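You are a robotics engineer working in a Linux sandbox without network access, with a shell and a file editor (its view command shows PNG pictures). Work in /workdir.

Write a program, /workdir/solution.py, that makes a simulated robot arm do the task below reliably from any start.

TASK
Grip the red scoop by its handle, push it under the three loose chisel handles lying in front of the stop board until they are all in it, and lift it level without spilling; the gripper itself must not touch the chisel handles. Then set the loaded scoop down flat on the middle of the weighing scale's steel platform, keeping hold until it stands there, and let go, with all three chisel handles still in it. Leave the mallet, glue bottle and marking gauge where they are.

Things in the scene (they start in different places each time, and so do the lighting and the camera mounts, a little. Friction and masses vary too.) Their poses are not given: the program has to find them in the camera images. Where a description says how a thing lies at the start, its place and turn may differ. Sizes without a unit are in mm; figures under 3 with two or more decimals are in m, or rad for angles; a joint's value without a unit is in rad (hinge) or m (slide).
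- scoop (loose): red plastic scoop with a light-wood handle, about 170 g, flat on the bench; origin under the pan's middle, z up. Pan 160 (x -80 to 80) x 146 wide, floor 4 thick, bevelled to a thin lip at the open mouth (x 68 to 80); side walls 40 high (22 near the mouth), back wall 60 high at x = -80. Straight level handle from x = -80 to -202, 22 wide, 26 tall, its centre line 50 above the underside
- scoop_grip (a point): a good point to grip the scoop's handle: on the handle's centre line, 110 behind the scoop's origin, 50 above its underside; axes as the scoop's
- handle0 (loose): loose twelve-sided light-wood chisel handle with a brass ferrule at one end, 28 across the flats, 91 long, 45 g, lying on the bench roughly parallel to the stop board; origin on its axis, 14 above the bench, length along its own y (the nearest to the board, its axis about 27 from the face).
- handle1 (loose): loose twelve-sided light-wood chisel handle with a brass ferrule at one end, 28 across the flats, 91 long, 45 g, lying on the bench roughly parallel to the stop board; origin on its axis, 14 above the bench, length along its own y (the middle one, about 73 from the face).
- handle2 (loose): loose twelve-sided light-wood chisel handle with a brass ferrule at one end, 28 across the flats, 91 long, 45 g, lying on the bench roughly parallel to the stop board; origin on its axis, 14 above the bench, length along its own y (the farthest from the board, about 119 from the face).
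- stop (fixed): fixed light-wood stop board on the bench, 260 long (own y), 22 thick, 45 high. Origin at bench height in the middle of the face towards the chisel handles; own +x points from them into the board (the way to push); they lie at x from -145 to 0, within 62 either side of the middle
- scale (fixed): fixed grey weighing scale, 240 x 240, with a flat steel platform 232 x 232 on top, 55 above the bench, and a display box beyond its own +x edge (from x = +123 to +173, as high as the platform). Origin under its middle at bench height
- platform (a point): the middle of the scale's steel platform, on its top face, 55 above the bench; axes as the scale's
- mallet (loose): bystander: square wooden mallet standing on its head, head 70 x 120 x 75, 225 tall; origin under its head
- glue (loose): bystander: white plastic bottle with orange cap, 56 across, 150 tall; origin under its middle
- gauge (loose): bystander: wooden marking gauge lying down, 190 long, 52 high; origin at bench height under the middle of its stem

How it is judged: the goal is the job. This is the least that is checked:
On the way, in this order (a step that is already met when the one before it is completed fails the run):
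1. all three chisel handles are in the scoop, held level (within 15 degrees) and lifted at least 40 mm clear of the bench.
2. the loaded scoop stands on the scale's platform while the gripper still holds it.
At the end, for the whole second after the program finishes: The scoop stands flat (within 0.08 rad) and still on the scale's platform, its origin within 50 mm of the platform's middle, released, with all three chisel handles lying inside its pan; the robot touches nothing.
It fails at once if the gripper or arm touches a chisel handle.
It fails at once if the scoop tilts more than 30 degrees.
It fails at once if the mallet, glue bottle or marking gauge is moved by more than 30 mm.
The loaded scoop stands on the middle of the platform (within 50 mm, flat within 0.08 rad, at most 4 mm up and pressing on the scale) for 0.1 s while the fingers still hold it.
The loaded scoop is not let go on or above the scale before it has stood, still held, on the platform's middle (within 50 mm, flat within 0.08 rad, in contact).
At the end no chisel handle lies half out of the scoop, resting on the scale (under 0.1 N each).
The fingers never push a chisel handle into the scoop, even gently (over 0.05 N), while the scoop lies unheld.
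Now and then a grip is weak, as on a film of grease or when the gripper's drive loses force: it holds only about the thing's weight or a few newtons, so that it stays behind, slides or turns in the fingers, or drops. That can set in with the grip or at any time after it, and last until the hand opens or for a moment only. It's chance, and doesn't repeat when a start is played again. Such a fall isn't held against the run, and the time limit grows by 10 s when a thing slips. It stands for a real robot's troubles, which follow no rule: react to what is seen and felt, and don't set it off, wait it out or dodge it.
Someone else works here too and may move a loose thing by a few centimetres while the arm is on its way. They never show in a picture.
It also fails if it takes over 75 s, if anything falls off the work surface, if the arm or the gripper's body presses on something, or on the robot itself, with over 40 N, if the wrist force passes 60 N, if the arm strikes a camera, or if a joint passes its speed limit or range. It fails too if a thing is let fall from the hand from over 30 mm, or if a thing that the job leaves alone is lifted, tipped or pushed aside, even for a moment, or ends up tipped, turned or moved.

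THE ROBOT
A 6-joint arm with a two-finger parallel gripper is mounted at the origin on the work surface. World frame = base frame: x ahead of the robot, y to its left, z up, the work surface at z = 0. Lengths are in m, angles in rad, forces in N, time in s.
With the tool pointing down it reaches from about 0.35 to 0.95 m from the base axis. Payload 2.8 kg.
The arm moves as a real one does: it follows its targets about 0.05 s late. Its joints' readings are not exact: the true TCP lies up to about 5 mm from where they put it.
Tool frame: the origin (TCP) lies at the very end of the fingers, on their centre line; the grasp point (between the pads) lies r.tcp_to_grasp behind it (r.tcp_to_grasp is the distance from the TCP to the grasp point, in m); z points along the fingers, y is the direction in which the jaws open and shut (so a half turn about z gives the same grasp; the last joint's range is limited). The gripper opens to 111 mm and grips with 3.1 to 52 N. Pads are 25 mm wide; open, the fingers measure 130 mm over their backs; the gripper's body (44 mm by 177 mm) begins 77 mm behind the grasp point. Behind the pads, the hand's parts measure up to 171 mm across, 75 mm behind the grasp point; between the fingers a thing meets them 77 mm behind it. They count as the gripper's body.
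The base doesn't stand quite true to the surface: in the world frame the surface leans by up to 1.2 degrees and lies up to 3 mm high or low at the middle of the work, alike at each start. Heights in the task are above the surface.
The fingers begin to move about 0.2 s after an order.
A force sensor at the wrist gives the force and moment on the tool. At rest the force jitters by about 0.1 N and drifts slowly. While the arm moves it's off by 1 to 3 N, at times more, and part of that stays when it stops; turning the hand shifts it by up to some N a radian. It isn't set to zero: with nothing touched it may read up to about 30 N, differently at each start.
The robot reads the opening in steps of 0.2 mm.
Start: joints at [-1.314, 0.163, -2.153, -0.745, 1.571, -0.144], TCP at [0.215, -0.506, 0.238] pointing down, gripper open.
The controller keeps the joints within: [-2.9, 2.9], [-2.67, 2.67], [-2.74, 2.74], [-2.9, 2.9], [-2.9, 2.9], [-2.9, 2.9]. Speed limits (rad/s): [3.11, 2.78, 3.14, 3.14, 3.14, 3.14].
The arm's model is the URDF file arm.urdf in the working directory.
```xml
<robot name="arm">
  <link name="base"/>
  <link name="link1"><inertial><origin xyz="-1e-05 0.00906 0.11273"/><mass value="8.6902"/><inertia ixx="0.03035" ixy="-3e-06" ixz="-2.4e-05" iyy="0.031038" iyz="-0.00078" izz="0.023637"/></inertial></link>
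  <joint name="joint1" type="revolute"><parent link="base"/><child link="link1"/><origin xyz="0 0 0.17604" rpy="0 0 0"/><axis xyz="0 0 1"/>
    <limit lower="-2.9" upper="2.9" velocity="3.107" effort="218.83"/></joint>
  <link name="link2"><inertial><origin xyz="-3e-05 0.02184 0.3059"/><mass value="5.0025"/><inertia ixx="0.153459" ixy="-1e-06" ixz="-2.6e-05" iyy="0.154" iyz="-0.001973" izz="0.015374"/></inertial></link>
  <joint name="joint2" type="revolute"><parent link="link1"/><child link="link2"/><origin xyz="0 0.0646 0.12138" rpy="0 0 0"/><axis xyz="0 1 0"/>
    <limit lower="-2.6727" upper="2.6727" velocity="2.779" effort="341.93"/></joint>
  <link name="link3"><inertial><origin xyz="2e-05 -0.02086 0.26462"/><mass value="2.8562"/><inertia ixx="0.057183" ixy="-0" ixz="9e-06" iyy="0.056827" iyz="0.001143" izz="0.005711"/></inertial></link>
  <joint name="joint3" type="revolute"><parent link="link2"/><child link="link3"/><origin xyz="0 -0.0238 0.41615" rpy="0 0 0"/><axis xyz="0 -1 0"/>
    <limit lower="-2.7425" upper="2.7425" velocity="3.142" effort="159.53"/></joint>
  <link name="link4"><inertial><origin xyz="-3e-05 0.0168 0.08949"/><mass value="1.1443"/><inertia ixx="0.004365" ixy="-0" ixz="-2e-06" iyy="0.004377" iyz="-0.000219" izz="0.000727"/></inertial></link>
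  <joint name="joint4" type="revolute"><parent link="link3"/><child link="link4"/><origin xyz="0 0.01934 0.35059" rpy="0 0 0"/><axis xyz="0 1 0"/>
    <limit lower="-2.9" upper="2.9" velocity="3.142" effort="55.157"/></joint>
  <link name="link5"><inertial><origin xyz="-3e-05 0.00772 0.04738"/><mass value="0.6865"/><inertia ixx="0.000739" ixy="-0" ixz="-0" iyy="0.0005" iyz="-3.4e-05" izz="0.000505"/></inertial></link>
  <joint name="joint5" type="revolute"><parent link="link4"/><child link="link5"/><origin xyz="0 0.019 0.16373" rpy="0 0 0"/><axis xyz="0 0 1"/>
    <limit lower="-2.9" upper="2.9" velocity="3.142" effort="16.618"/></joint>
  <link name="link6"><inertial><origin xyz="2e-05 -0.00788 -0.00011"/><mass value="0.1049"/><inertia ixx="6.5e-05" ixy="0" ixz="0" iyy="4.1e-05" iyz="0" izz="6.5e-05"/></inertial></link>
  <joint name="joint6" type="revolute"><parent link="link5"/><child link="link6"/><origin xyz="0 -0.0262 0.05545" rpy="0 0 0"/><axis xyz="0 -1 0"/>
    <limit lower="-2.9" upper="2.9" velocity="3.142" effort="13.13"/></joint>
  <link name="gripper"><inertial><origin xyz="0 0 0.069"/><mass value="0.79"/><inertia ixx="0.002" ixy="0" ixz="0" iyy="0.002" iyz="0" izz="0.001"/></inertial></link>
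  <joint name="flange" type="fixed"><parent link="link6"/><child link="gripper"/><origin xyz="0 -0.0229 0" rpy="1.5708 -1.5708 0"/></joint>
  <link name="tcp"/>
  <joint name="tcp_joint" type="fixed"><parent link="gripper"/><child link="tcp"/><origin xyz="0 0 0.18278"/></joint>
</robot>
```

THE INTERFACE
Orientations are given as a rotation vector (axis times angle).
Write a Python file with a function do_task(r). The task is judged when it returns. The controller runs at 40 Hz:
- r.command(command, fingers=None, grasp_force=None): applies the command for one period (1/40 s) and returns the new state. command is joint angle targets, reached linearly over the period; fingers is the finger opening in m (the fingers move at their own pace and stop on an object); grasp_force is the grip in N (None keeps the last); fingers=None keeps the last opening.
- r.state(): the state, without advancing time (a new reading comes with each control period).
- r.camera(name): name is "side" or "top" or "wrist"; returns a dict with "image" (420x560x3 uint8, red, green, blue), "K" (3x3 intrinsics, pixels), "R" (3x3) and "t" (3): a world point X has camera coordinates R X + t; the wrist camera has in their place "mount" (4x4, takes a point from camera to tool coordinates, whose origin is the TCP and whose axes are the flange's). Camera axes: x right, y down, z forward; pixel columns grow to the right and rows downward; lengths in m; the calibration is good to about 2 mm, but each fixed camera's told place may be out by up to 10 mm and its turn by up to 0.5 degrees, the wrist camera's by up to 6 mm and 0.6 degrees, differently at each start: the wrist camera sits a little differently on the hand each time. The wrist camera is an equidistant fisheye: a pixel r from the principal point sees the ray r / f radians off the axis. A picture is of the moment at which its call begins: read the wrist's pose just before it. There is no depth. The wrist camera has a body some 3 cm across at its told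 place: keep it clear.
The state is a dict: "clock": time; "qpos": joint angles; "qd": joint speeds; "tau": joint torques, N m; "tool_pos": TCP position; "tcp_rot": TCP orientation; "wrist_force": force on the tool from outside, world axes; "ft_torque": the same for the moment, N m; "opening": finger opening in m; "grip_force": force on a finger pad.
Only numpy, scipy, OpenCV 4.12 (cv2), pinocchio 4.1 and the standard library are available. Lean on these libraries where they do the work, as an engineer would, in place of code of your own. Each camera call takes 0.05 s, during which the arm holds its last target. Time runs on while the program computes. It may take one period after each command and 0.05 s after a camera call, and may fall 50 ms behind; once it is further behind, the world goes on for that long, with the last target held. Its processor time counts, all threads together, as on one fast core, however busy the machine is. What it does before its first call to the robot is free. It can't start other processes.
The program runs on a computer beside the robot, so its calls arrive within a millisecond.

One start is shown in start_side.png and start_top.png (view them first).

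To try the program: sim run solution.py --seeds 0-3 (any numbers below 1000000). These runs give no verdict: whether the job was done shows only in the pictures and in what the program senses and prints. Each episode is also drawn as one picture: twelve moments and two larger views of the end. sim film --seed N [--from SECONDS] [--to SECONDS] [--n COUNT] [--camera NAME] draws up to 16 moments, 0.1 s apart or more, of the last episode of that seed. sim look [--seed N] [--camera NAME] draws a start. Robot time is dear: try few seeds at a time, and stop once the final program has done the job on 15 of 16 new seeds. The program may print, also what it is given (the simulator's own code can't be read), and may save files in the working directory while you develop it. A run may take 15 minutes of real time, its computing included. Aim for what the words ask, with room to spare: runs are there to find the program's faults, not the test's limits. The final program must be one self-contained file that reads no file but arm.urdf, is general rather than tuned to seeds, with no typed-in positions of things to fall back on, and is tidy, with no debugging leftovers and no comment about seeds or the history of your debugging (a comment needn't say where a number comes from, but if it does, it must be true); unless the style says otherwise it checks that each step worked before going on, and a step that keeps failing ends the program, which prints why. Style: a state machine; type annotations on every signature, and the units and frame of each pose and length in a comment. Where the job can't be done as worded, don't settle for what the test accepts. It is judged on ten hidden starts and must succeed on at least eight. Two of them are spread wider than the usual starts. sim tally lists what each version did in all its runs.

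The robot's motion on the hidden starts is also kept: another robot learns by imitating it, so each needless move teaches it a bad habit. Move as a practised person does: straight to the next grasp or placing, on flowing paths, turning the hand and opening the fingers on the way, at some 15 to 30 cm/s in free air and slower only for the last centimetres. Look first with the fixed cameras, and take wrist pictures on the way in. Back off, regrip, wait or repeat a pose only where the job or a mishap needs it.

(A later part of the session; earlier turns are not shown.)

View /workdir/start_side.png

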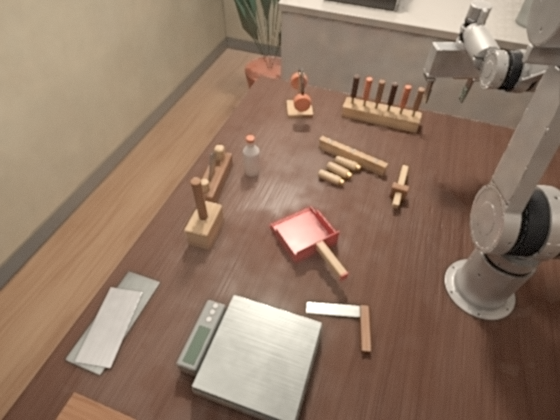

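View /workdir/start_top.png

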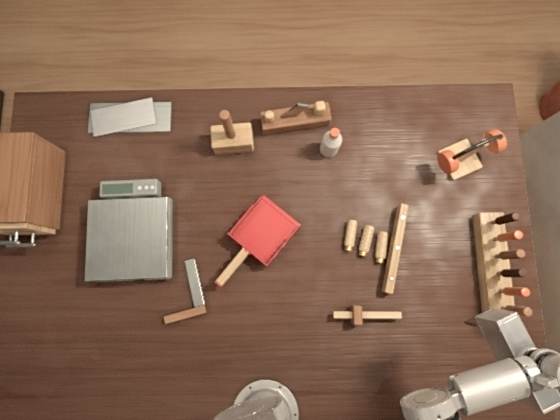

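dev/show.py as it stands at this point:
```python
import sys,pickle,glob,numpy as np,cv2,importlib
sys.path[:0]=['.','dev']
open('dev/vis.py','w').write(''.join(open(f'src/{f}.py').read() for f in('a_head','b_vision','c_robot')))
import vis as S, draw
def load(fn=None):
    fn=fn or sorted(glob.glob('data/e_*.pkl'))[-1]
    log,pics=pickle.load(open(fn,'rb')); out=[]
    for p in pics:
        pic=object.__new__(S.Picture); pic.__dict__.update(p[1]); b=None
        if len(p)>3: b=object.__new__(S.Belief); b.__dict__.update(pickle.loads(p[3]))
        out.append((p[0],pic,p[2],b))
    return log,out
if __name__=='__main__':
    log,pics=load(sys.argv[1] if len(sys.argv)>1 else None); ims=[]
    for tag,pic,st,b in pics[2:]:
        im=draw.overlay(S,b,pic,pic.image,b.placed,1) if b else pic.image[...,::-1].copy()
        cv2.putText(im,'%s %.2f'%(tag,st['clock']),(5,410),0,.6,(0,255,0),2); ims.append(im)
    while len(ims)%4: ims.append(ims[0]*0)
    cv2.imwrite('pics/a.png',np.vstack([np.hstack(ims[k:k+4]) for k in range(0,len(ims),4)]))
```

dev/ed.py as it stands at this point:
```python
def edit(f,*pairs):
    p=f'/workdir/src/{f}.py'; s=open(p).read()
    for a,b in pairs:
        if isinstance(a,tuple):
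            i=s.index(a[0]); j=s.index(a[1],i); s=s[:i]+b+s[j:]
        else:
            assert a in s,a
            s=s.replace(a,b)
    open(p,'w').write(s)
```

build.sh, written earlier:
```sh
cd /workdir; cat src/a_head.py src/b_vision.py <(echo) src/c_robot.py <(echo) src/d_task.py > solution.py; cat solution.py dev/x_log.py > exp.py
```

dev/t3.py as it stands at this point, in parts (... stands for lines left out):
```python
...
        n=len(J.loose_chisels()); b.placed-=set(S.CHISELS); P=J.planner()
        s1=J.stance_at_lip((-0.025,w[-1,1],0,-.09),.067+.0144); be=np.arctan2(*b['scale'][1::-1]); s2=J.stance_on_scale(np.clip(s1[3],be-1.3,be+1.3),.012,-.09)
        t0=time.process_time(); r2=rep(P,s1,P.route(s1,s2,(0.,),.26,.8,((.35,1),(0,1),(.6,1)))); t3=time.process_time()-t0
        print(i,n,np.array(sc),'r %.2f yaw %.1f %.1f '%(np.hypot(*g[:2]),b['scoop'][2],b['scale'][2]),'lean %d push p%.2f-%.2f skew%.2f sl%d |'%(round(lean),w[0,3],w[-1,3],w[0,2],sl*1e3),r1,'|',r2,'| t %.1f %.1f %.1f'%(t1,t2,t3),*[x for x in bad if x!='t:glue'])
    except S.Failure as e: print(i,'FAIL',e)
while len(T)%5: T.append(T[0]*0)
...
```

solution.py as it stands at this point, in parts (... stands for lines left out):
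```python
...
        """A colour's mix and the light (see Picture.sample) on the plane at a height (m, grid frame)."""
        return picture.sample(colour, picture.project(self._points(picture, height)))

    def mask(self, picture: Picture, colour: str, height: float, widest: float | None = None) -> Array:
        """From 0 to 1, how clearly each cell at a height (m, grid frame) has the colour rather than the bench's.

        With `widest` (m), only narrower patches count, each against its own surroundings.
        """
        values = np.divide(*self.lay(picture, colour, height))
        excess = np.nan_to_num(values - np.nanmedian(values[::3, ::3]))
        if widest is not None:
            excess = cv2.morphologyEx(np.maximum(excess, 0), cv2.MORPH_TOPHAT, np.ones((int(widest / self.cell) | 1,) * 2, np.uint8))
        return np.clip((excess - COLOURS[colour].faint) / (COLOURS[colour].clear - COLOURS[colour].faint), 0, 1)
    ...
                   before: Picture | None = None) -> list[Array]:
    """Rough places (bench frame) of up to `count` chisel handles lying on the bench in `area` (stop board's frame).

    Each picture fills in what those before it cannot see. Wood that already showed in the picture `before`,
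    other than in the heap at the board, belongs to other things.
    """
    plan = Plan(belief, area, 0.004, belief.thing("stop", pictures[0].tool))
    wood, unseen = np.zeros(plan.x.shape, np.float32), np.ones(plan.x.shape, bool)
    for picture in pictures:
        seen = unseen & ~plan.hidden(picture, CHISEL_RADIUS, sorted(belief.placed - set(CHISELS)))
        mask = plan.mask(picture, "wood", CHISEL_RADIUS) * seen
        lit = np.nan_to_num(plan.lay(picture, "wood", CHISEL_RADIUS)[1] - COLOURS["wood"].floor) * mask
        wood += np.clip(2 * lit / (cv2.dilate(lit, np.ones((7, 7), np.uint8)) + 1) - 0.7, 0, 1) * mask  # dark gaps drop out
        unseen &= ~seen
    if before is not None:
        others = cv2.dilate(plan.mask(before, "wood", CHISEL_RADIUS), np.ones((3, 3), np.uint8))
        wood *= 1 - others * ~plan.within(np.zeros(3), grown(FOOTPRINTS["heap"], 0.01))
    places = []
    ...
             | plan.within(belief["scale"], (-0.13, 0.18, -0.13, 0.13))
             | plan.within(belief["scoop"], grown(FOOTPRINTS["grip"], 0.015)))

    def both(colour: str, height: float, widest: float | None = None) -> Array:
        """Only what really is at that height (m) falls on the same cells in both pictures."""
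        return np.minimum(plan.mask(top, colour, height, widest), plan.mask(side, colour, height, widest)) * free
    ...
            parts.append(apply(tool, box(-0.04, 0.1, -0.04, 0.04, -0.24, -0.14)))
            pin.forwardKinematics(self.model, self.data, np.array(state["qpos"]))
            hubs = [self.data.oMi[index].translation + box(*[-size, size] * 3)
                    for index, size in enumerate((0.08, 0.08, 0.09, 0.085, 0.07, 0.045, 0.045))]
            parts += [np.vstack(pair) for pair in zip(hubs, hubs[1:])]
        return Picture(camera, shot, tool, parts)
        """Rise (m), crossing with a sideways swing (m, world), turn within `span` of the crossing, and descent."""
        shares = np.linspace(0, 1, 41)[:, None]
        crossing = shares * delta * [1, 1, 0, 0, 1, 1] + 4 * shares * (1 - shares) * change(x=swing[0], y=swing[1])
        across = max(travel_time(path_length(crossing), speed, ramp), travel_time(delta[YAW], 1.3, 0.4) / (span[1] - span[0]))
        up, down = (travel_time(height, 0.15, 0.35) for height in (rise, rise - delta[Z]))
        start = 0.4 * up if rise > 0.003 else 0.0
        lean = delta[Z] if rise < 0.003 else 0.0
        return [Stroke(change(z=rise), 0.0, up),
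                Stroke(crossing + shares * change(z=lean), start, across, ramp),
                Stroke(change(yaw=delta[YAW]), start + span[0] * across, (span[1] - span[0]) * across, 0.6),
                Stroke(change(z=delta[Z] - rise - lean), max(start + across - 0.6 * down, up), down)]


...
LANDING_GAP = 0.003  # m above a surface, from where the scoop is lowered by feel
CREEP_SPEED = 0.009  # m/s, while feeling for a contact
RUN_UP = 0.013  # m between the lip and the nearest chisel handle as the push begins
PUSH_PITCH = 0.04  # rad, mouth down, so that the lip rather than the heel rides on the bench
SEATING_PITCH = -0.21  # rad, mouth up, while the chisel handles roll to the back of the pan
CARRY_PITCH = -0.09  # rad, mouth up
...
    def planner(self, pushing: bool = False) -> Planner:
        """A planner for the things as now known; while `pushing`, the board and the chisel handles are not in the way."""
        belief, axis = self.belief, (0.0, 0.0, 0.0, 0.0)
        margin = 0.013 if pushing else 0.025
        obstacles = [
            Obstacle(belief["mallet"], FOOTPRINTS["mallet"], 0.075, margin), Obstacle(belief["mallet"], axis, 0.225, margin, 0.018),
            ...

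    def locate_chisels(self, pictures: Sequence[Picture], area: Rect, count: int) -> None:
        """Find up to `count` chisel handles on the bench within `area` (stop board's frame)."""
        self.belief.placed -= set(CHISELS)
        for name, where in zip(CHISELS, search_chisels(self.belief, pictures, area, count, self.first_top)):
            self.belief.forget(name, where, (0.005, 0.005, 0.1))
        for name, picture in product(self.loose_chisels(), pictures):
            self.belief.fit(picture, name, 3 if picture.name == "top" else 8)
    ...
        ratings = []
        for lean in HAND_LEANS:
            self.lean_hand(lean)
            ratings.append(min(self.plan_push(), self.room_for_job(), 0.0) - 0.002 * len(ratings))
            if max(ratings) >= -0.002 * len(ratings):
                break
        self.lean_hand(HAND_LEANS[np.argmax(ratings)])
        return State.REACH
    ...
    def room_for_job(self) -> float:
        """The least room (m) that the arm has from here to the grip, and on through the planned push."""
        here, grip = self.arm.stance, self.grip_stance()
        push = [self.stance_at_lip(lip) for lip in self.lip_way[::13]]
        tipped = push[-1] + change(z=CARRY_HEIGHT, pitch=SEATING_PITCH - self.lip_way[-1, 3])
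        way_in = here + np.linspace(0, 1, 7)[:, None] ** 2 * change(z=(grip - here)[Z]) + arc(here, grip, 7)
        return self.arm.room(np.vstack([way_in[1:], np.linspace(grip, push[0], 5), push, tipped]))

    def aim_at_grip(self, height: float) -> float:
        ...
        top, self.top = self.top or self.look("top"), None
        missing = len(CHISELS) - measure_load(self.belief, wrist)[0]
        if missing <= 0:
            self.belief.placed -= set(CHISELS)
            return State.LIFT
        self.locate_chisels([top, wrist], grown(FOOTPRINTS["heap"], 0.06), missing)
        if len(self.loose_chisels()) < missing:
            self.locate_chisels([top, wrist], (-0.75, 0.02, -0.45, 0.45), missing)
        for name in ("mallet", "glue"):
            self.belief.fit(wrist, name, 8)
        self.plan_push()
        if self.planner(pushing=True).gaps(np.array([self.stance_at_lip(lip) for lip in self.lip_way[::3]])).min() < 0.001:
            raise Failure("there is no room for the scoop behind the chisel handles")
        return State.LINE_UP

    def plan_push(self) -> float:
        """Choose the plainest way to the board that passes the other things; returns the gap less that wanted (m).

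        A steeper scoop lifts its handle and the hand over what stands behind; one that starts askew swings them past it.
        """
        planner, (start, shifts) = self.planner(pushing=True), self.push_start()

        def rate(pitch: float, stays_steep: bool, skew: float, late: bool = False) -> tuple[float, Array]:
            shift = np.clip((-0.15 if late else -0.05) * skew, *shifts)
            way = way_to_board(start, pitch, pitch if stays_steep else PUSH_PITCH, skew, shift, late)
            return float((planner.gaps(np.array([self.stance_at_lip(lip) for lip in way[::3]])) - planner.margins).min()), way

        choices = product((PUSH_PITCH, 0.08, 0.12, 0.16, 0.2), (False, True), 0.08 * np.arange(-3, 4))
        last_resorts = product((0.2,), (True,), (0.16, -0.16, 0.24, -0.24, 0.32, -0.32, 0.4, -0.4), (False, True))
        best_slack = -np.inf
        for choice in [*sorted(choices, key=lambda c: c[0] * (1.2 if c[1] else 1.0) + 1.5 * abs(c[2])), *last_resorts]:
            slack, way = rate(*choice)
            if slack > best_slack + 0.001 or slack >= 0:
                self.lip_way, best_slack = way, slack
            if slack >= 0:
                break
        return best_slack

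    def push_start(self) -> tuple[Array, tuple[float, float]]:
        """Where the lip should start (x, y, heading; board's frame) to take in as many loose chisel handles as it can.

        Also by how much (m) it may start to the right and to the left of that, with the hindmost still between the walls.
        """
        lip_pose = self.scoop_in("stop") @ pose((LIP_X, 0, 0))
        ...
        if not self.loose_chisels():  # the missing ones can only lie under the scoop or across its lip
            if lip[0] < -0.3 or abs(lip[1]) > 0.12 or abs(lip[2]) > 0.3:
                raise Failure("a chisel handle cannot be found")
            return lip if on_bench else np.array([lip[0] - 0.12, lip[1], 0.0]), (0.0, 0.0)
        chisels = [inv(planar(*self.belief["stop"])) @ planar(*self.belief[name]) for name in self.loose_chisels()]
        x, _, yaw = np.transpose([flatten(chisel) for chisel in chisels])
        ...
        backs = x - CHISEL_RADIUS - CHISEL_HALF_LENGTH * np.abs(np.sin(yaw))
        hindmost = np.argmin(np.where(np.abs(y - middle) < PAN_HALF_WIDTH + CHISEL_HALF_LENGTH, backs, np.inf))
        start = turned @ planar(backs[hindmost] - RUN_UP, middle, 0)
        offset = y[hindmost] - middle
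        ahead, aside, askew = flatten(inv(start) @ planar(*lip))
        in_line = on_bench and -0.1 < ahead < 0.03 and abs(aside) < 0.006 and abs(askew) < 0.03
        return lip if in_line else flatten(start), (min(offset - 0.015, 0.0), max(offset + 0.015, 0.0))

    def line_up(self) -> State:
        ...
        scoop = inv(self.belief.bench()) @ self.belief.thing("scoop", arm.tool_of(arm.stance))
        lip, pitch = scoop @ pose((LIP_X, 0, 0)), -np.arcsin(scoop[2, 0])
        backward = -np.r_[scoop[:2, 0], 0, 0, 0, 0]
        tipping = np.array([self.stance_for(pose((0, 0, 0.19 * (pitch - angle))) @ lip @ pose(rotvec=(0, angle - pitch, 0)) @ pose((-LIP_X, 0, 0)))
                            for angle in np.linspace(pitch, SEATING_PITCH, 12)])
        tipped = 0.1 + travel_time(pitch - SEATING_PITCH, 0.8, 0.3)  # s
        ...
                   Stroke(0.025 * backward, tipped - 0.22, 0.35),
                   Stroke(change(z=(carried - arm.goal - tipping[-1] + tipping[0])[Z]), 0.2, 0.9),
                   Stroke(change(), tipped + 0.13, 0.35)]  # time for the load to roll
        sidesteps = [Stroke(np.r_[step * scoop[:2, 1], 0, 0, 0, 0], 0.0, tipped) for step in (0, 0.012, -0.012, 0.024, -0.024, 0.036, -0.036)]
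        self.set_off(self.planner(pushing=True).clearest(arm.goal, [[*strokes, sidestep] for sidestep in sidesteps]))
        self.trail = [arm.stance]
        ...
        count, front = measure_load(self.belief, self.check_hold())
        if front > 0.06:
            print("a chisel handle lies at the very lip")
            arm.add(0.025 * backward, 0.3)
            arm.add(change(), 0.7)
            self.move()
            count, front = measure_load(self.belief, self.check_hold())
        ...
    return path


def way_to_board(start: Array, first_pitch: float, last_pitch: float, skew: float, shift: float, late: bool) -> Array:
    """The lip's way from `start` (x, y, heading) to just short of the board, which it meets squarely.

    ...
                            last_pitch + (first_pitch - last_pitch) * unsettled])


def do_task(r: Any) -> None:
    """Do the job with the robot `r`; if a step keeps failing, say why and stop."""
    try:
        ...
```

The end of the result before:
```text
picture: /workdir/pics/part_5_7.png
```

View /workdir/pics/part_5_7.png

```bash
cd /workdir; sim film --seed 7 --from 10.7 --to 12.2 --n 16 --camera side; python - <<'E'
import sys; sys.path.insert(0,'dev')
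import show,numpy as np
np.set_printoptions(precision=3,suppress=True)
log,p=show.load('data/e_1799221158667070385.pkl')
for l in log[::2]:
    s=l[1]
    if 4.6<s['clock']<8.6 or 10.4<s['clock']<12: print('%.2f'%s['clock'],l[0],'g %.1f load %.2f'%(s['grip_force'],l[3]),l[2][:5])
E
```

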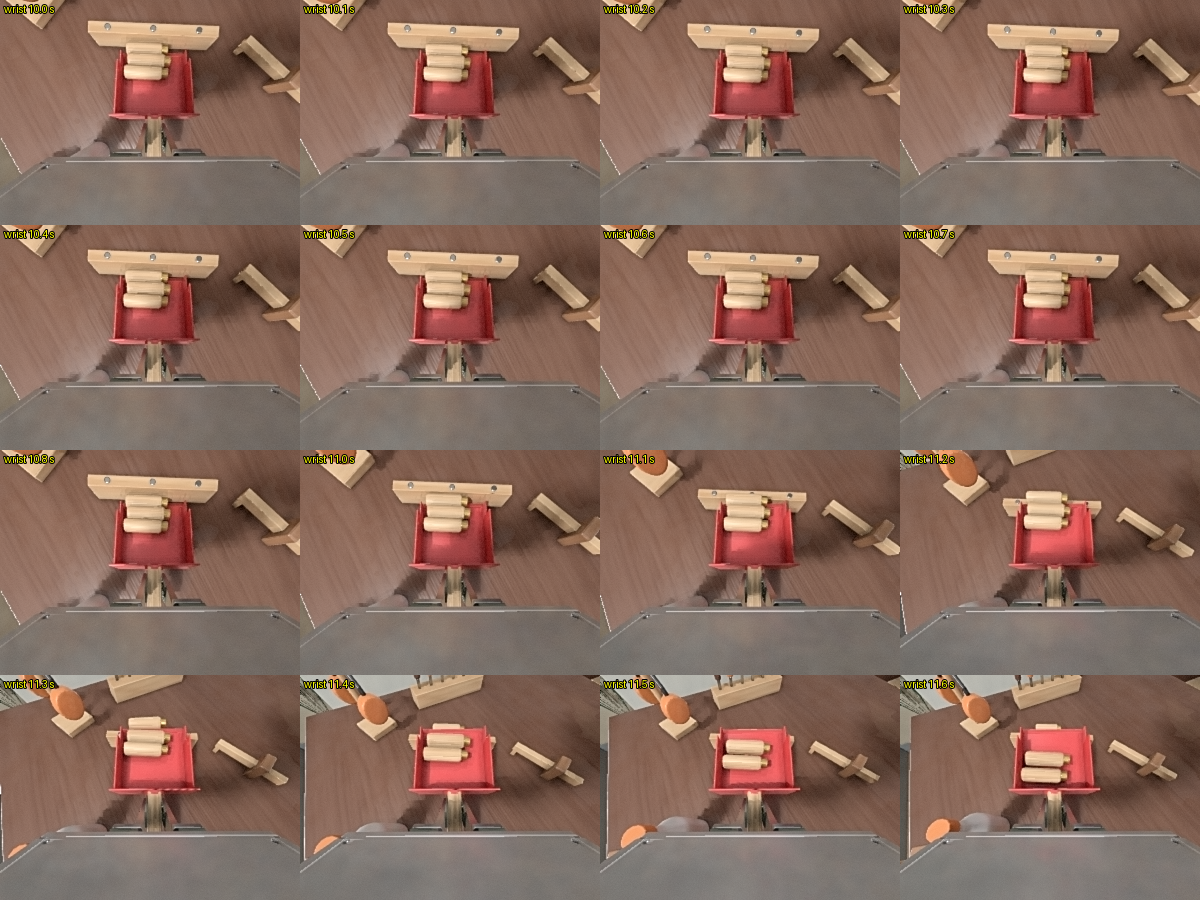

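```text
picture: /workdir/pics/part_6_7.png
4.93 line_up g 49.5 load -0.02 [ 0.594 -0.015  0.052 -0.208 -0.002]
4.98 line_up g 49.5 load 0.03 [ 0.594 -0.015  0.052 -0.208 -0.002]
5.03 line_up g 49.5 load 0.06 [ 0.594 -0.015  0.054 -0.208 -0.002]
5.08 line_up g 49.5 load 0.13 [ 0.594 -0.015  0.057 -0.208 -0.002]
5.13 line_up g 49.5 load 0.12 [ 0.594 -0.015  0.061 -0.208 -0.002]
5.18 line_up g 49.5 load 0.15 [ 0.594 -0.015  0.067 -0.208 -0.002]
5.23 line_up g 49.5 load 0.14 [ 0.594 -0.015  0.074 -0.208 -0.002]
5.28 line_up g 49.5 load 0.14 [ 0.594 -0.015  0.082 -0.21  -0.002]
5.33 line_up g 49.5 load 0.14 [ 0.594 -0.015  0.089 -0.217 -0.001]
5.38 line_up g 49.5 load 0.09 [ 0.594 -0.014  0.099 -0.239  0.001]
5.48 line_up g 49.5 load 0.15 [ 0.594 -0.014  0.105 -0.282  0.004]
5.53 line_up g 49.5 load 0.12 [ 0.594 -0.014  0.107 -0.322  0.007]
5.58 line_up g 49.5 load 0.12 [ 0.594 -0.014  0.107 -0.373  0.011]
5.63 line_up g 49.5 load 0.11 [ 0.594 -0.014  0.107 -0.432  0.015]
5.68 line_up g 49.5 load 0.12 [ 0.594 -0.014  0.107 -0.499  0.02 ]
5.73 line_up g 49.5 load 0.11 [ 0.595 -0.014  0.107 -0.572  0.025]
5.78 line_up g 49.5 load 0.09 [ 0.595 -0.014  0.107 -0.647  0.029]
5.83 line_up g 49.5 load 0.10 [ 0.595 -0.014  0.107 -0.724  0.034]
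5.88 line_up g 49.5 load 0.09 [ 0.596 -0.014  0.107 -0.801  0.038]
5.93 line_up g 49.5 load 0.08 [ 0.597 -0.014  0.107 -0.877  0.043]
5.98 line_up g 49.5 load 0.06 [ 0.597 -0.015  0.107 -0.954  0.048]
6.03 line_up g 49.5 load 0.07 [ 0.598 -0.015  0.107 -1.031  0.052]
6.08 line_up g 49.5 load 0.06 [ 0.599 -0.016  0.107 -1.107  0.057]
6.13 line_up g 49.5 load 0.07 [ 0.6   -0.017  0.107 -1.184  0.061]
6.18 line_up g 49.5 load 0.06 [ 0.601 -0.017  0.107 -1.261  0.066]
6.23 line_up g 49.5 load 0.07 [ 0.602 -0.018  0.107 -1.337  0.07 ]
6.28 line_up g 49.5 load 0.03 [ 0.603 -0.019  0.107 -1.414  0.075]
6.33 line_up g 49.5 load 0.08 [ 0.604 -0.02   0.107 -1.49   0.08 ]
6.38 line_up g 49.5 load 0.05 [ 0.606 -0.021  0.107 -1.566  0.084]
6.43 line_up g 49.5 load 0.03 [ 0.607 -0.022  0.107 -1.638  0.089]
6.48 line_up g 49.5 load 0.07 [ 0.609 -0.023  0.107 -1.704  0.093]
6.53 line_up g 49.5 load 0.07 [ 0.61  -0.024  0.107 -1.762  0.098]
6.58 line_up g 49.5 load 0.06 [ 0.612 -0.026  0.107 -1.811  0.103]
6.63 line_up g 49.5 load 0.06 [ 0.613 -0.027  0.107 -1.851  0.107]
6.68 line_up g 49.5 load 0.07 [ 0.615 -0.029  0.107 -1.88   0.112]
6.73 line_up g 49.5 load 0.06 [ 0.617 -0.03   0.107 -1.9    0.116]
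6.78 line_up g 49.5 load 0.07 [ 0.619 -0.032  0.107 -1.912  0.121]
6.83 line_up g 49.5 load 0.07 [ 0.621 -0.033  0.107 -1.918  0.126]
6.88 line_up g 49.5 load 0.07 [ 0.623 -0.035  0.107 -1.92   0.13 ]
6.93 line_up g 49.5 load 0.06 [ 0.625 -0.037  0.107 -1.92   0.135]
6.98 line_up g 49.5 load 0.07 [ 0.628 -0.039  0.107 -1.92   0.139]
7.03 line_up g 49.5 load 0.06 [ 0.63  -0.041  0.107 -1.92   0.144]
7.08 line_up g 49.5 load 0.06 [ 0.632 -0.043  0.107 -1.92   0.148]
7.13 line_up g 49.5 load 0.07 [ 0.635 -0.045  0.107 -1.92   0.153]
7.18 line_up g 49.5 load 0.06 [ 0.637 -0.048  0.107 -1.92   0.158]
7.23 line_up g 49.5 load 0.05 [ 0.64  -0.05   0.107 -1.92   0.162]
7.28 line_up g 49.5 load 0.06 [ 0.643 -0.052  0.107 -1.92   0.167]
7.33 line_up g 49.5 load 0.06 [ 0.645 -0.055  0.107 -1.92   0.171]
7.38 line_up g 49.5 load 0.06 [ 0.648 -0.057  0.107 -1.92   0.176]
7.43 line_up g 49.5 load 0.06 [ 0.651 -0.06   0.107 -1.92   0.18 ]
7.48 line_up g 49.5 load 0.05 [ 0.654 -0.062  0.107 -1.92   0.184]
7.53 line_up g 49.5 load 0.06 [ 0.656 -0.064  0.107 -1.92   0.188]
7.58 line_up g 49.5 load 0.04 [ 0.658 -0.066  0.107 -1.92   0.19 ]
7.63 line_up g 49.5 load 0.06 [ 0.659 -0.067  0.107 -1.92   0.192]
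7.68 line_up g 49.5 load 0.05 [ 0.66  -0.068  0.106 -1.92   0.194]
7.78 line_up g 49.5 load 0.04 [ 0.661 -0.069  0.101 -1.92   0.195]
7.83 line_up g 49.5 load 0.05 [ 0.661 -0.069  0.097 -1.919  0.195]
7.88 line_up g 49.5 load 0.05 [ 0.66  -0.069  0.094 -1.919  0.195]
7.93 line_up g 49.5 load 0.05 [ 0.66  -0.068  0.092 -1.918  0.195]
7.98 line_up g 49.5 load 0.05 [ 0.66  -0.068  0.091 -1.918  0.195]
8.03 line_up g 49.5 load 0.05 [ 0.66  -0.068  0.091 -1.918  0.195]
8.08 line_up g 49.5 load 0.01 [ 0.66  -0.068  0.09  -1.918  0.195]
8.13 line_up g 49.5 load -0.07 [ 0.66  -0.068  0.09  -1.918  0.195]
8.18 line_up g 49.6 load -0.12 [ 0.66  -0.068  0.09  -1.918  0.195]
8.23 push g 49.6 load -0.11 [ 0.66  -0.069  0.09  -1.918  0.195]
8.28 push g 49.5 load -0.11 [ 0.66  -0.069  0.09  -1.918  0.195]
8.33 push g 49.5 load -0.08 [ 0.66  -0.069  0.09  -1.918  0.195]
8.38 push g 49.5 load -0.11 [ 0.659 -0.07   0.09  -1.918  0.195]
8.43 push g 49.5 load -0.14 [ 0.658 -0.072  0.09  -1.918  0.195]
8.48 push g 49.5 load -0.10 [ 0.657 -0.075  0.09  -1.918  0.195]
8.53 push g 49.5 load -0.09 [ 0.655 -0.078  0.09  -1.918  0.195]
8.58 push g 49.5 load -0.12 [ 0.653 -0.082  0.09  -1.919  0.195]
10.43 push g 49.9 load -0.12 [ 0.61  -0.218  0.089 -2.038  0.196]
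10.48 push g 49.9 load -0.12 [ 0.61  -0.218  0.089 -2.038  0.196]
10.53 push g 49.9 load -0.11 [ 0.61  -0.219  0.089 -2.038  0.196]
10.58 push g 49.9 load 0.23 [ 0.61  -0.219  0.089 -2.038  0.196]
10.63 lift g 49.9 load 0.19 [ 0.61  -0.218  0.089 -2.038  0.196]
10.68 lift g 49.9 load -0.64 [ 0.611 -0.217  0.089 -2.038  0.196]
10.73 lift g 49.9 load -0.32 [ 0.612 -0.215  0.089 -2.038  0.195]
10.78 lift g 49.9 load -0.23 [ 0.612 -0.215  0.089 -2.038  0.191]
10.83 lift g 49.9 load 0.14 [ 0.612 -0.214  0.09  -2.038  0.18 ]
10.88 lift g 49.9 load 0.31 [ 0.613 -0.213  0.09  -2.038  0.16 ]
10.93 lift g 49.9 load 0.38 [ 0.614 -0.211  0.091 -2.039  0.131]
10.98 lift g 49.9 load 0.37 [ 0.615 -0.208  0.092 -2.039  0.092]
11.03 lift g 49.9 load 0.35 [ 0.617 -0.206  0.094 -2.039  0.047]
11.08 lift g 49.9 load 0.29 [ 0.618 -0.203  0.096 -2.039 -0.003]
11.13 lift g 49.9 load 0.30 [ 0.619 -0.201  0.099 -2.04  -0.053]
11.18 lift g 49.9 load 0.31 [ 0.62  -0.2    0.101 -2.04  -0.1  ]
11.23 lift g 49.9 load 0.24 [ 0.62  -0.199  0.104 -2.04  -0.14 ]
11.28 lift g 49.9 load 0.26 [ 0.621 -0.198  0.107 -2.041 -0.172]
11.33 lift g 50.0 load 0.18 [ 0.621 -0.197  0.11  -2.041 -0.194]
11.38 lift g 50.0 load 0.27 [ 0.623 -0.194  0.113 -2.041 -0.207]
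11.43 lift g 50.0 load 0.20 [ 0.625 -0.189  0.115 -2.041 -0.213]
11.48 lift g 50.0 load 0.17 [ 0.628 -0.183  0.116 -2.041 -0.214]
11.53 lift g 50.0 load 0.26 [ 0.631 -0.178  0.117 -2.041 -0.214]
11.58 lift g 50.0 load 0.11 [ 0.632 -0.176  0.118 -2.041 -0.214]
11.63 lift g 50.0 load 0.18 [ 0.632 -0.176  0.118 -2.041 -0.214]
11.68 lift g 50.0 load 0.20 [ 0.632 -0.176  0.118 -2.041 -0.214]
11.73 lift g 50.0 load 0.20 [ 0.632 -0.176  0.118 -2.041 -0.214]
11.78 lift g 50.0 load 0.20 [ 0.632 -0.176  0.118 -2.041 -0.214]
11.83 lift g 50.0 load 0.20 [ 0.632 -0.176  0.118 -2.041 -0.214]
11.88 lift g 50.0 load 0.21 [ 0.632 -0.176  0.118 -2.041 -0.214]
11.93 lift g 50.0 load 0.20 [ 0.632 -0.176  0.118 -2.041 -0.214]
11.98 lift g 50.0 load 0.20 [ 0.632 -0.176  0.118 -2.041 -0.214]
```

```bash
cd /workdir; python - <<'E'
import sys; sys.path.insert(0,'dev')
from ed import edit
edit('b_vision',
('''widest: float | None = None) -> Array:
        """From 0''','''widest: float | None = None, seen: Array | bool = True) -> Array:
        """From 0'''),
('''        With `widest` (m), only narrower patches count, each against its own surroundings.
''','''        With `widest` (m), only narrower patches count, each against its own surroundings. Only `seen` cells count.
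'''),
('''        excess = np.nan_to_num(values - np.nanmedian(values[::3, ::3]))
''','''        seen = seen & np.isfinite(values)
        bench = np.median(values[seen][::7]) if seen.any() else 0.0
        excess = np.where(seen, values - bench, np.float32(0))
'''),
('''        mask = plan.mask(picture, "wood", CHISEL_RADIUS) * seen
''','''        mask = plan.mask(picture, "wood", CHISEL_RADIUS, seen=seen) * (1 - plan.mask(picture, "grey", CHISEL_RADIUS, seen=seen)) * unseen
'''),
('''        seen = unseen & ~plan.hidden(''','''        seen = ~plan.hidden('''),
('''    if before is not None:
        others''','''    for name in belief.placed & set(CHISELS):
        wood[unseen & plan.within(flatten(inv(planar(*belief["stop"])) @ planar(*belief[name])), FOOTPRINTS["chisel"])] = 1
    if before is not None:
        others'''),
('''    Each picture fills in what those before it cannot see. Wood''','''    Each picture fills in what those before it cannot see, and what none sees is taken to be unchanged. Wood'''),
)
edit('c_robot',
('(0.08, 0.08, 0.09, 0.085, 0.07, 0.045, 0.045)','(0.08, 0.08, 0.1, 0.1, 0.085, 0.055, 0.055)'),
(('        across = max(travel_time(path_length(crossing)','def xxxx') if False else ('        across = max(travel_time(path_length(crossing)','        up, down'),'''        moving = travel_time(path_length(crossing), speed, ramp)
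        turning = max(travel_time(delta[YAW], 1.3, 0.4), (span[1] - span[0]) * moving)
        across = turning + (1 - span[1] + span[0]) * moving
'''),
('''                Stroke(change(yaw=delta[YAW]), start + span[0] * across, (span[1] - span[0]) * across, 0.6),
''','''                Stroke(change(yaw=delta[YAW]), start + span[0] * moving, turning, 0.6),
'''),
('''                Stroke(crossing + shares * change(z=lean), start, across, ramp),
''','''                Stroke(crossing + shares * change(z=lean), start + (across - moving) * (span[1] < 1), across if span == (0, 1) else moving, ramp),
'''),
)
edit('d_task',
('''        self.belief.placed -= set(CHISELS)
        for name, where in zip(CHISELS, search_chisels(self.belief, pictures, area, count, self.first_top)):
''','''        places = search_chisels(self.belief, pictures, area, count, self.first_top)
        self.belief.placed -= set(CHISELS)
        for name, where in zip(CHISELS, places):
'''),
('''        self.plan_push()
        if self.planner(pushing=True).gaps(np.array([self.stance_at_lip(lip) for lip in self.lip_way[::3]])).min() < 0.001:
''','''        if self.plan_push() < 0.001 - PUSH_MARGIN:
'''),
('margin = 0.013 if pushing','margin = PUSH_MARGIN if pushing'),
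('''PUSH_PITCH =''','''PUSH_MARGIN = 0.013  # m wanted between the bystanders and the scoop or hand while pushing
PUSH_PITCH ='''),
(('    def plan_push(','    def push_start'),'''    def plan_push(self) -> float:
        """Choose the plainest way to the board that passes the other things; returns the gap less that wanted (m).

        A steeper scoop lifts its handle and the hand over what stands behind; one that starts askew, or runs
        a little to one side, takes them past it.
        """
        planner, (start, leeway) = self.planner(pushing=True), self.push_start()
        choices = product((PUSH_PITCH, 0.1, 0.15, 0.2), (False, True), 0.1 * np.arange(-3, 4), (0, -1, 1))
        best_slack = -np.inf
        for pitch, stays_steep, skew, side in sorted(choices, key=lambda c: c[0] * (1 + c[1]) + 1.5 * abs(c[2]) + 0.03 * abs(c[3])):
            if skew * side > 0 or (stays_steep and pitch == PUSH_PITCH):
                continue
            shift = side * max(leeway - 0.02 * abs(skew), 0.0)  # a skewed lip itself rolls the chisel handles to one side
            way = way_to_board(start + (0, shift, 0), pitch, pitch if stays_steep else PUSH_PITCH, skew)
            slack = float((planner.gaps(self.push_stances(way, 3)) - planner.margins).min())
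            if slack > best_slack + 0.001 or slack >= 0:
                self.lip_way, best_slack = way, slack
            if slack >= 0:
                break
        return best_slack

    def push_stances(self, way: Array, step: int) -> Array:
        """The stances at every `step`th row of the lip's way, and of the tipping back that follows it."""
        tipping = [self.stance_at_lip((*way[-1, :3], pitch), lip_rise(pitch)) for pitch in (0.0, SEATING_PITCH)]
        return np.array([self.stance_at_lip(lip) for lip in way[::step]] + tipping)

'''),
('''        push = [self.stance_at_lip(lip) for lip in self.lip_way[::13]]
        tipped = push[-1] + change(z=CARRY_HEIGHT, pitch=SEATING_PITCH - self.lip_way[-1, 3])
''','''        push = self.push_stances(self.lip_way, 13)
'''),
('push, tipped]))','push, push[-1] + change(z=CARRY_HEIGHT)]))'),
('def push_start(self) -> tuple[Array, tuple[float, float]]:','def push_start(self) -> tuple[Array, float]:'),
('''        Also by how much (m) it may start to the right and to the left of that, with the hindmost still between the walls.''','''        Also how far (m) it may run to either side of that, with them still between the pan's walls.'''),
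('lip[1], 0.0]), (0.0, 0.0)','lip[1], 0.0]), 0.0'),
('''        offset = y[hindmost] - middle
''',''),
('''        return lip if in_line else flatten(start), (min(offset - 0.015, 0.0), max(offset + 0.015, 0.0))''','''        return (lip, 0.0) if in_line else (flatten(start), max(0.02 - np.ptp(group) / 2, 0.0))'''),
(('        tipping = np.array([self.stance_for(pose((0, 0, 0.19','        sidesteps ='),'''        rises = [max(lip_rise(angle) - lip[2, 3], 0.0) for angle in np.linspace(pitch, SEATING_PITCH, 24)]
        tipping = np.array([self.stance_for(pose((0, 0, rise)) @ lip @ pose(rotvec=(0, angle, 0)) @ pose((-LIP_X, 0, 0)))
                            for rise, angle in zip(rises, np.linspace(0, SEATING_PITCH - pitch, 24))])
        tipping -= self.stance_for(scoop)
        tipping[0] = 0
        tipped = 0.08 + travel_time(pitch - SEATING_PITCH, 0.7, 0.3)  # s
        carried = self.stance_for(planar(*flatten(scoop)) @ pose((-LIP_X, 0, CARRY_HEIGHT), (0, CARRY_PITCH, 0)) @ pose((LIP_X, 0, 0)))
        tug = np.outer(np.linspace(0, 1, 41) ** 2, 0.028 * backward)  # starts gently and stops short, so the load rolls backwards only
        strokes = [Stroke(0.0025 * backward, 0.0, 0.16),  # frees the lip from the board
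                   Stroke(tipping, 0.08, tipped - 0.08),
                   Stroke(change(z=(carried - arm.goal - tipping[-1])[Z]), tipped - 0.25, 0.75),
                   Stroke(tug, tipped - 0.05, 0.55),
                   Stroke(change(), tipped + 0.5, 0.35)]  # time for the load to roll
'''),
('''0.0, tipped) for step''','''tipped - 0.3, 0.6) for step'''),
('''            arm.add(0.025 * backward, 0.3)
            arm.add(change(), 0.7)''','''            arm.add(tug, 0.45)
            arm.add(change(), 0.9)'''),
(('def way_to_board(','def do_task'),'''def lip_rise(pitch: float) -> float:
    """How high (m) the lip must be for the heel to clear the bench at a pitch (rad)."""
    return 0.088 * (np.hypot(pitch, 0.03) - pitch)


def way_to_board(start: Array, first_pitch: float, last_pitch: float, skew: float) -> Array:
    """The lip's way from `start` (x, y, heading), at first turned by `skew` (rad), to just short of the board.

    Rows of x, y (m), heading and pitch (rad) in the board's frame. The lip meets the board squarely.
    """
    x = np.linspace(min(start[0] - 0.055 * abs(skew), -0.006), -0.004, 40)
    straight_x = max(x[0] + 0.001, -0.11)  # from here on the lip runs straight
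    end_y = np.clip(start[1], -0.085, 0.085) if start[0] < -0.2 else start[1]
    curve = CubicHermiteSpline([x[0], straight_x], [start[1], end_y], [np.tan(start[2]) if x[0] < -0.13 else 0.0, 0.0])
    along = np.minimum(x, straight_x)
    settled_x = max(x[0] + 0.001, -0.04)  # and by here it has its last heading and pitch
    unsettled = 0.5 + 0.5 * np.cos(np.interp(x, (max(x[0], min(-0.15, x[0] / 2)), settled_x), (0, np.pi)))
    return np.column_stack([x, curve(along), np.arctan(curve(along, 1)) + skew * unsettled,
                            last_pitch + (first_pitch - last_pitch) * unsettled])


'''),
)
E
bash dev/build.sh; python - <<'E'
import solution as S,numpy as np
t=np.arange(-.05,.8,.025)
for s in (S.Stroke(np.array([.025]),0,.35),S.Stroke(np.linspace(0,1,41)[:,None]**2*.028,0,.55),S.Stroke(np.linspace(0,1,41)[:,None]**2*.028,0,.45)):
    print((np.diff(s.at(t)[:,0],2)/.025**2).round(1))
E
sed -i 's/skew%.2f sl%d |/skew%.2f y%d sl%d |/; s/w\[0,2\],sl\*1e3/w[0,2],w[-1,1]*1e3,sl*1e3/' dev/t3.py; OMP_NUM_THREADS=1 python dev/t3.py | cut -d']' -f2- | cat -n
```

```text
[ 0.   0.1  0.5  1.   1.2  1.2  1.   0.5  0.  -0.5 -1.  -1.2 -1.2 -1.
 -0.5 -0.1  0.   0.   0.   0.   0.   0.   0.   0.   0.   0.   0.   0.
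  0.   0.   0.   0. ]
[ 0.   0.   0.   0.   0.   0.1  0.2  0.4  0.6  0.7  0.8  0.8  0.7  0.5
  0.2 -0.2 -0.5 -0.8 -0.9 -0.9 -0.8 -0.6 -0.3 -0.1  0.   0.   0.   0.
  0.   0.   0.   0. ]
[ 0.   0.   0.   0.   0.1  0.3  0.6  0.9  1.2  1.2  1.1  0.7  0.1 -0.6
 -1.1 -1.4 -1.4 -1.1 -0.6 -0.1  0.   0.   0.   0.   0.   0.   0.   0.
  0.   0.   0.   0. ]
     1	 r 0.55 yaw -0.7 0.2  lean 25 push p0.04-0.04 skew0.20 y-2 sl0 | T1.7 rise25 sw80 by20 oth12 room51 | T3.3 rise0 sw0 by50 oth11 room142 | t 0.7 0.2 0.0
     2	 r 0.47 yaw -0.8 0.4  lean 25 push p0.04-0.04 skew0.00 y0 sl6 | T0.9 rise25 sw0 by55 oth13 room25 | T2.7 rise0 sw80 by20 oth11 room24 | t 0.6 0.0 0.1 s:scoop
     3	 r 0.59 yaw -0.9 0.3  lean 25 push p0.04-0.04 skew0.00 y6 sl11 | T1.7 rise25 sw0 by26 oth13 room72 | T2.8 rise0 sw0 by24 oth11 room137 | t 0.6 0.0 0.0
     4	 r 0.51 yaw -0.8 0.1  lean 25 push p0.04-0.04 skew0.00 y-2 sl47 | T1.4 rise25 sw24 by95 oth9 room56 | T2.7 rise0 sw0 by56 oth11 room82 | t 0.6 0.0 0.0
     5	 r 0.51 yaw -0.5 0.0  lean 25 push p0.20-0.04 skew0.10 y4 sl1 | T2.0 rise80 sw0 by13 oth15 room41 | T3.0 rise0 sw49 by32 oth11 room172 | t 0.7 0.1 0.1
     6	 r 0.46 yaw -1.0 0.0  lean 25 push p0.04-0.04 skew0.00 y6 sl29 | T1.7 rise23 sw0 by43 oth9 room24 | T2.7 rise1 sw0 by37 oth12 room177 | t 0.6 0.0 0.0
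     7	 r 0.56 yaw -0.7 0.2  lean 25 push p0.04-0.04 skew0.00 y3 sl46 | T1.9 rise26 sw0 by46 oth8 room57 | T3.0 rise0 sw0 by44 oth11 room144 | t 0.7 0.0 0.0 s:glue
     8	 r 0.60 yaw -0.2 0.0  lean 25 push p0.04-0.04 skew0.00 y-9 sl-2 | T2.5 rise25 sw0 by26 oth12 room36 | T3.4 rise0 sw0 by29 oth11 room165 | t 1.2 0.0 0.0
     9	 r 0.44 yaw -0.5 0.1  lean 12 push p0.04-0.04 skew0.00 y-3 sl40 | T1.6 rise25 sw24 by75 oth13 room-5 | T2.7 rise0 sw0 by77 oth11 room25 | t 0.6 0.0 0.0 s:gauge
    10	 r 0.58 yaw -0.4 0.4  lean 25 push p0.04-0.04 skew0.00 y4 sl7 | T1.7 rise25 sw25 by21 oth8 room44 | T2.7 rise2 sw0 by20 oth12 room179 | t 0.6 0.0 0.0
    11	 r 0.46 yaw -0.3 0.4  lean 25 push p0.04-0.04 skew0.00 y2 sl25 | T2.2 rise25 sw0 by39 oth12 room9 | T2.9 rise0 sw0 by38 oth11 room160 | t 0.6 0.0 0.0
    12	 r 0.60 yaw -0.5 0.2  lean 25 push p0.10-0.04 skew0.00 y3 sl1 | T1.8 rise60 sw0 by102 oth12 room39 | T2.4 rise0 sw0 by124 oth11 room47 | t 0.6 0.1 0.0 s:scoop
    13	 r 0.51 yaw -0.8 0.4  lean 25 push p0.04-0.04 skew0.00 y0 sl58 | T1.2 rise26 sw0 by102 oth12 room65 | T2.8 rise0 sw0 by79 oth11 room96 | t 0.6 0.0 0.0 s:stop s:glue
    14	 r 0.58 yaw -0.6 0.2  lean 25 push p0.04-0.04 skew0.00 y5 sl12 | T1.8 rise25 sw50 by25 oth13 room50 | T3.1 rise0 sw0 by26 oth12 room178 | t 0.6 0.1 0.0
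    15	 r 0.63 yaw -0.7 0.2  lean 25 push p0.04-0.04 skew0.00 y4 sl31 | T2.1 rise26 sw24 by31 oth13 room49 | T3.6 rise0 sw0 by47 oth11 room43 | t 0.7 0.0 0.0 s:mallet s:glue
    16	 r 0.52 yaw -0.2 0.4  lean 25 push p0.04-0.04 skew0.00 y1 sl20 | T1.9 rise25 sw25 by25 oth8 room38 | T2.6 rise0 sw0 by82 oth11 room155 | t 0.6 0.0 0.0
    17	 r 0.45 yaw -0.8 0.2  lean 19 push p0.10-0.04 skew0.00 y-11 sl0 | T1.8 rise36 sw24 by13 oth8 room0 | T3.3 rise0 sw0 by30 oth11 room181 | t 0.6 0.0 0.0
    18	 r 0.49 yaw -0.9 0.2  lean 25 push p0.04-0.04 skew0.00 y1 sl56 | T1.5 rise25 sw0 by71 oth13 room45 | T3.3 rise0 sw0 by70 oth11 room129 | t 0.6 0.0 0.0
    19	 r 0.63 yaw -0.5 -0.0  lean 25 push p0.04-0.04 skew0.00 y2 sl7 | T2.5 rise26 sw0 by28 oth13 room52 | T3.6 rise0 sw0 by71 oth11 room155 | t 0.6 0.0 0.0 s:glue
    20	 r 0.60 yaw -0.3 0.2  lean 25 push p0.04-0.04 skew0.00 y-9 sl13 | T2.1 rise26 sw50 by33 oth13 room35 | T3.4 rise0 sw0 by51 oth11 room151 | t 0.6 0.1 0.0 s:glue
    21	 r 0.50 yaw -0.9 0.1  lean 25 push p0.04-0.04 skew0.00 y-4 sl28 | T1.5 rise25 sw0 by25 oth13 room41 | T3.3 rise0 sw0 by38 oth11 room81 | t 0.6 0.0 0.0
    22	 r 0.52 yaw -0.7 0.0  lean 25 push p0.04-0.04 skew0.00 y3 sl52 | T1.7 rise25 sw0 by55 oth11 room59 | T3.2 rise3 sw0 by51 oth12 room135 | t 0.6 0.0 0.0
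    23	 r 0.52 yaw -0.3 0.2  lean 25 push p0.04-0.04 skew0.00 y4 sl41 | T1.4 rise25 sw25 by55 oth13 room-9 | T3.0 rise2 sw0 by56 oth12 room23 | t 0.6 0.0 0.0
    24	 r 0.55 yaw -0.4 0.3  lean 25 push p0.04-0.04 skew0.00 y3 sl25 | T2.1 rise49 sw0 by39 oth12 room42 | T2.9 rise0 sw0 by61 oth11 room94 | t 0.6 0.1 0.0 s:glue
    25	 r 0.44 yaw -0.9 0.2  lean 25 push p0.04-0.04 skew0.00 y-10 sl-19 | T1.7 rise25 sw24 by-6 oth13 room0 | T2.8 rise0 sw0 by-5 oth11 room177 | t 2.6 0.0 0.0
    26	 r 0.61 yaw -0.7 0.2  lean 25 push p0.04-0.04 skew0.00 y-2 sl18 | T1.7 rise25 sw25 by28 oth12 room52 | T3.2 rise0 sw0 by31 oth11 room171 | t 0.6 0.0 0.0
    27	 r 0.41 yaw -0.3 0.4  lean 5 push p0.04-0.04 skew0.00 y-1 sl20 | T1.9 rise25 sw0 by43 oth11 room10 | T3.0 rise0 sw0 by44 oth11 room141 | t 0.6 0.0 0.0
    28	 r 0.50 yaw -0.6 0.1  lean 25 push p0.04-0.04 skew0.00 y-6 sl0 | T1.3 rise25 sw25 by92 oth8 room34 | T2.5 rise0 sw0 by94 oth11 room81 | t 0.6 0.0 0.0
    29	 r 0.54 yaw -1.0 0.2  lean 19 push p0.20-0.20 skew0.30 y-7 sl-5 | T2.2 rise56 sw0 by7 oth14 room99 | T3.8 rise0 sw79 by25 oth11 room114 | t 2.0 0.0 0.1
    30	 r 0.59 yaw -0.2 0.1  lean 25 push p0.04-0.04 skew0.00 y0 sl49 | T2.0 rise50 sw0 by29 oth13 room36 | T3.0 rise0 sw0 by28 oth11 room110 | t 0.6 0.1 0.0 s:glue
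    31	 r 0.48 yaw -0.3 0.4  lean 25 push p0.04-0.04 skew0.00 y4 sl60 | T1.9 rise27 sw0 by49 oth13 room22 | T3.7 rise0 sw0 by29 oth11 room98 | t 0.6 0.0 0.0
    32	 r 0.43 yaw -0.3 0.2  lean 4 push p0.04-0.04 skew0.00 y-6 sl30 | T1.8 rise26 sw0 by50 oth10 room1 | T3.3 rise0 sw0 by56 oth11 room145 | t 0.6 0.0 0.0
    33	 r 0.44 yaw -0.8 0.2  lean 25 push p0.04-0.04 skew0.00 y6 sl70 | T1.7 rise25 sw0 by81 oth13 room2 | T3.1 rise1 sw0 by42 oth12 room98 | t 0.6 0.0 0.0
    34	 r 0.61 yaw -0.6 0.1  lean 12 push p0.20-0.20 skew0.10 y-15 sl1 | T2.1 rise54 sw0 by18 oth18 room108 | T3.7 rise1 sw0 by35 oth12 room115 | t 1.5 0.0 0.0 s:scoop
    35	 r 0.56 yaw -0.3 0.3  lean 25 push p0.04-0.04 skew0.00 y2 sl37 | T2.1 rise49 sw0 by41 oth12 room36 | T2.9 rise0 sw0 by30 oth11 room95 | t 0.7 0.1 0.0 s:glue
    36	 r 0.60 yaw -0.9 0.1  lean 25 push p0.04-0.04 skew0.00 y0 sl32 | T1.2 rise25 sw0 by63 oth8 room77 | T2.7 rise0 sw0 by62 oth11 room74 | t 0.6 0.0 0.0
    37	 r 0.48 yaw -0.4 0.2  lean 25 push p0.04-0.04 skew0.00 y2 sl26 | T2.2 rise25 sw0 by42 oth12 room22 | T3.1 rise0 sw0 by49 oth11 room155 | t 0.6 0.0 0.0
    38	 r 0.58 yaw -0.8 0.4  lean 25 push p0.04-0.04 skew0.00 y-4 sl95 | T1.6 rise25 sw0 by38 oth12 room67 | T3.0 rise0 sw0 by118 oth11 room126 | t 0.6 0.0 0.0
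    39	 r 0.45 yaw -0.3 0.1  lean 19 push p0.04-0.04 skew0.00 y-2 sl23 | T1.6 rise25 sw25 by60 oth11 room0 | T2.6 rise0 sw0 by63 oth11 room42 | t 0.6 0.0 0.0
    40	 r 0.43 yaw -0.9 0.2  lean 4 push p0.04-0.04 skew0.00 y0 sl7 | T2.0 rise24 sw24 by20 oth12 room2 | T3.3 rise0 sw0 by37 oth11 room159 | t 0.6 0.0 0.0 s:scoop s:mallet
```

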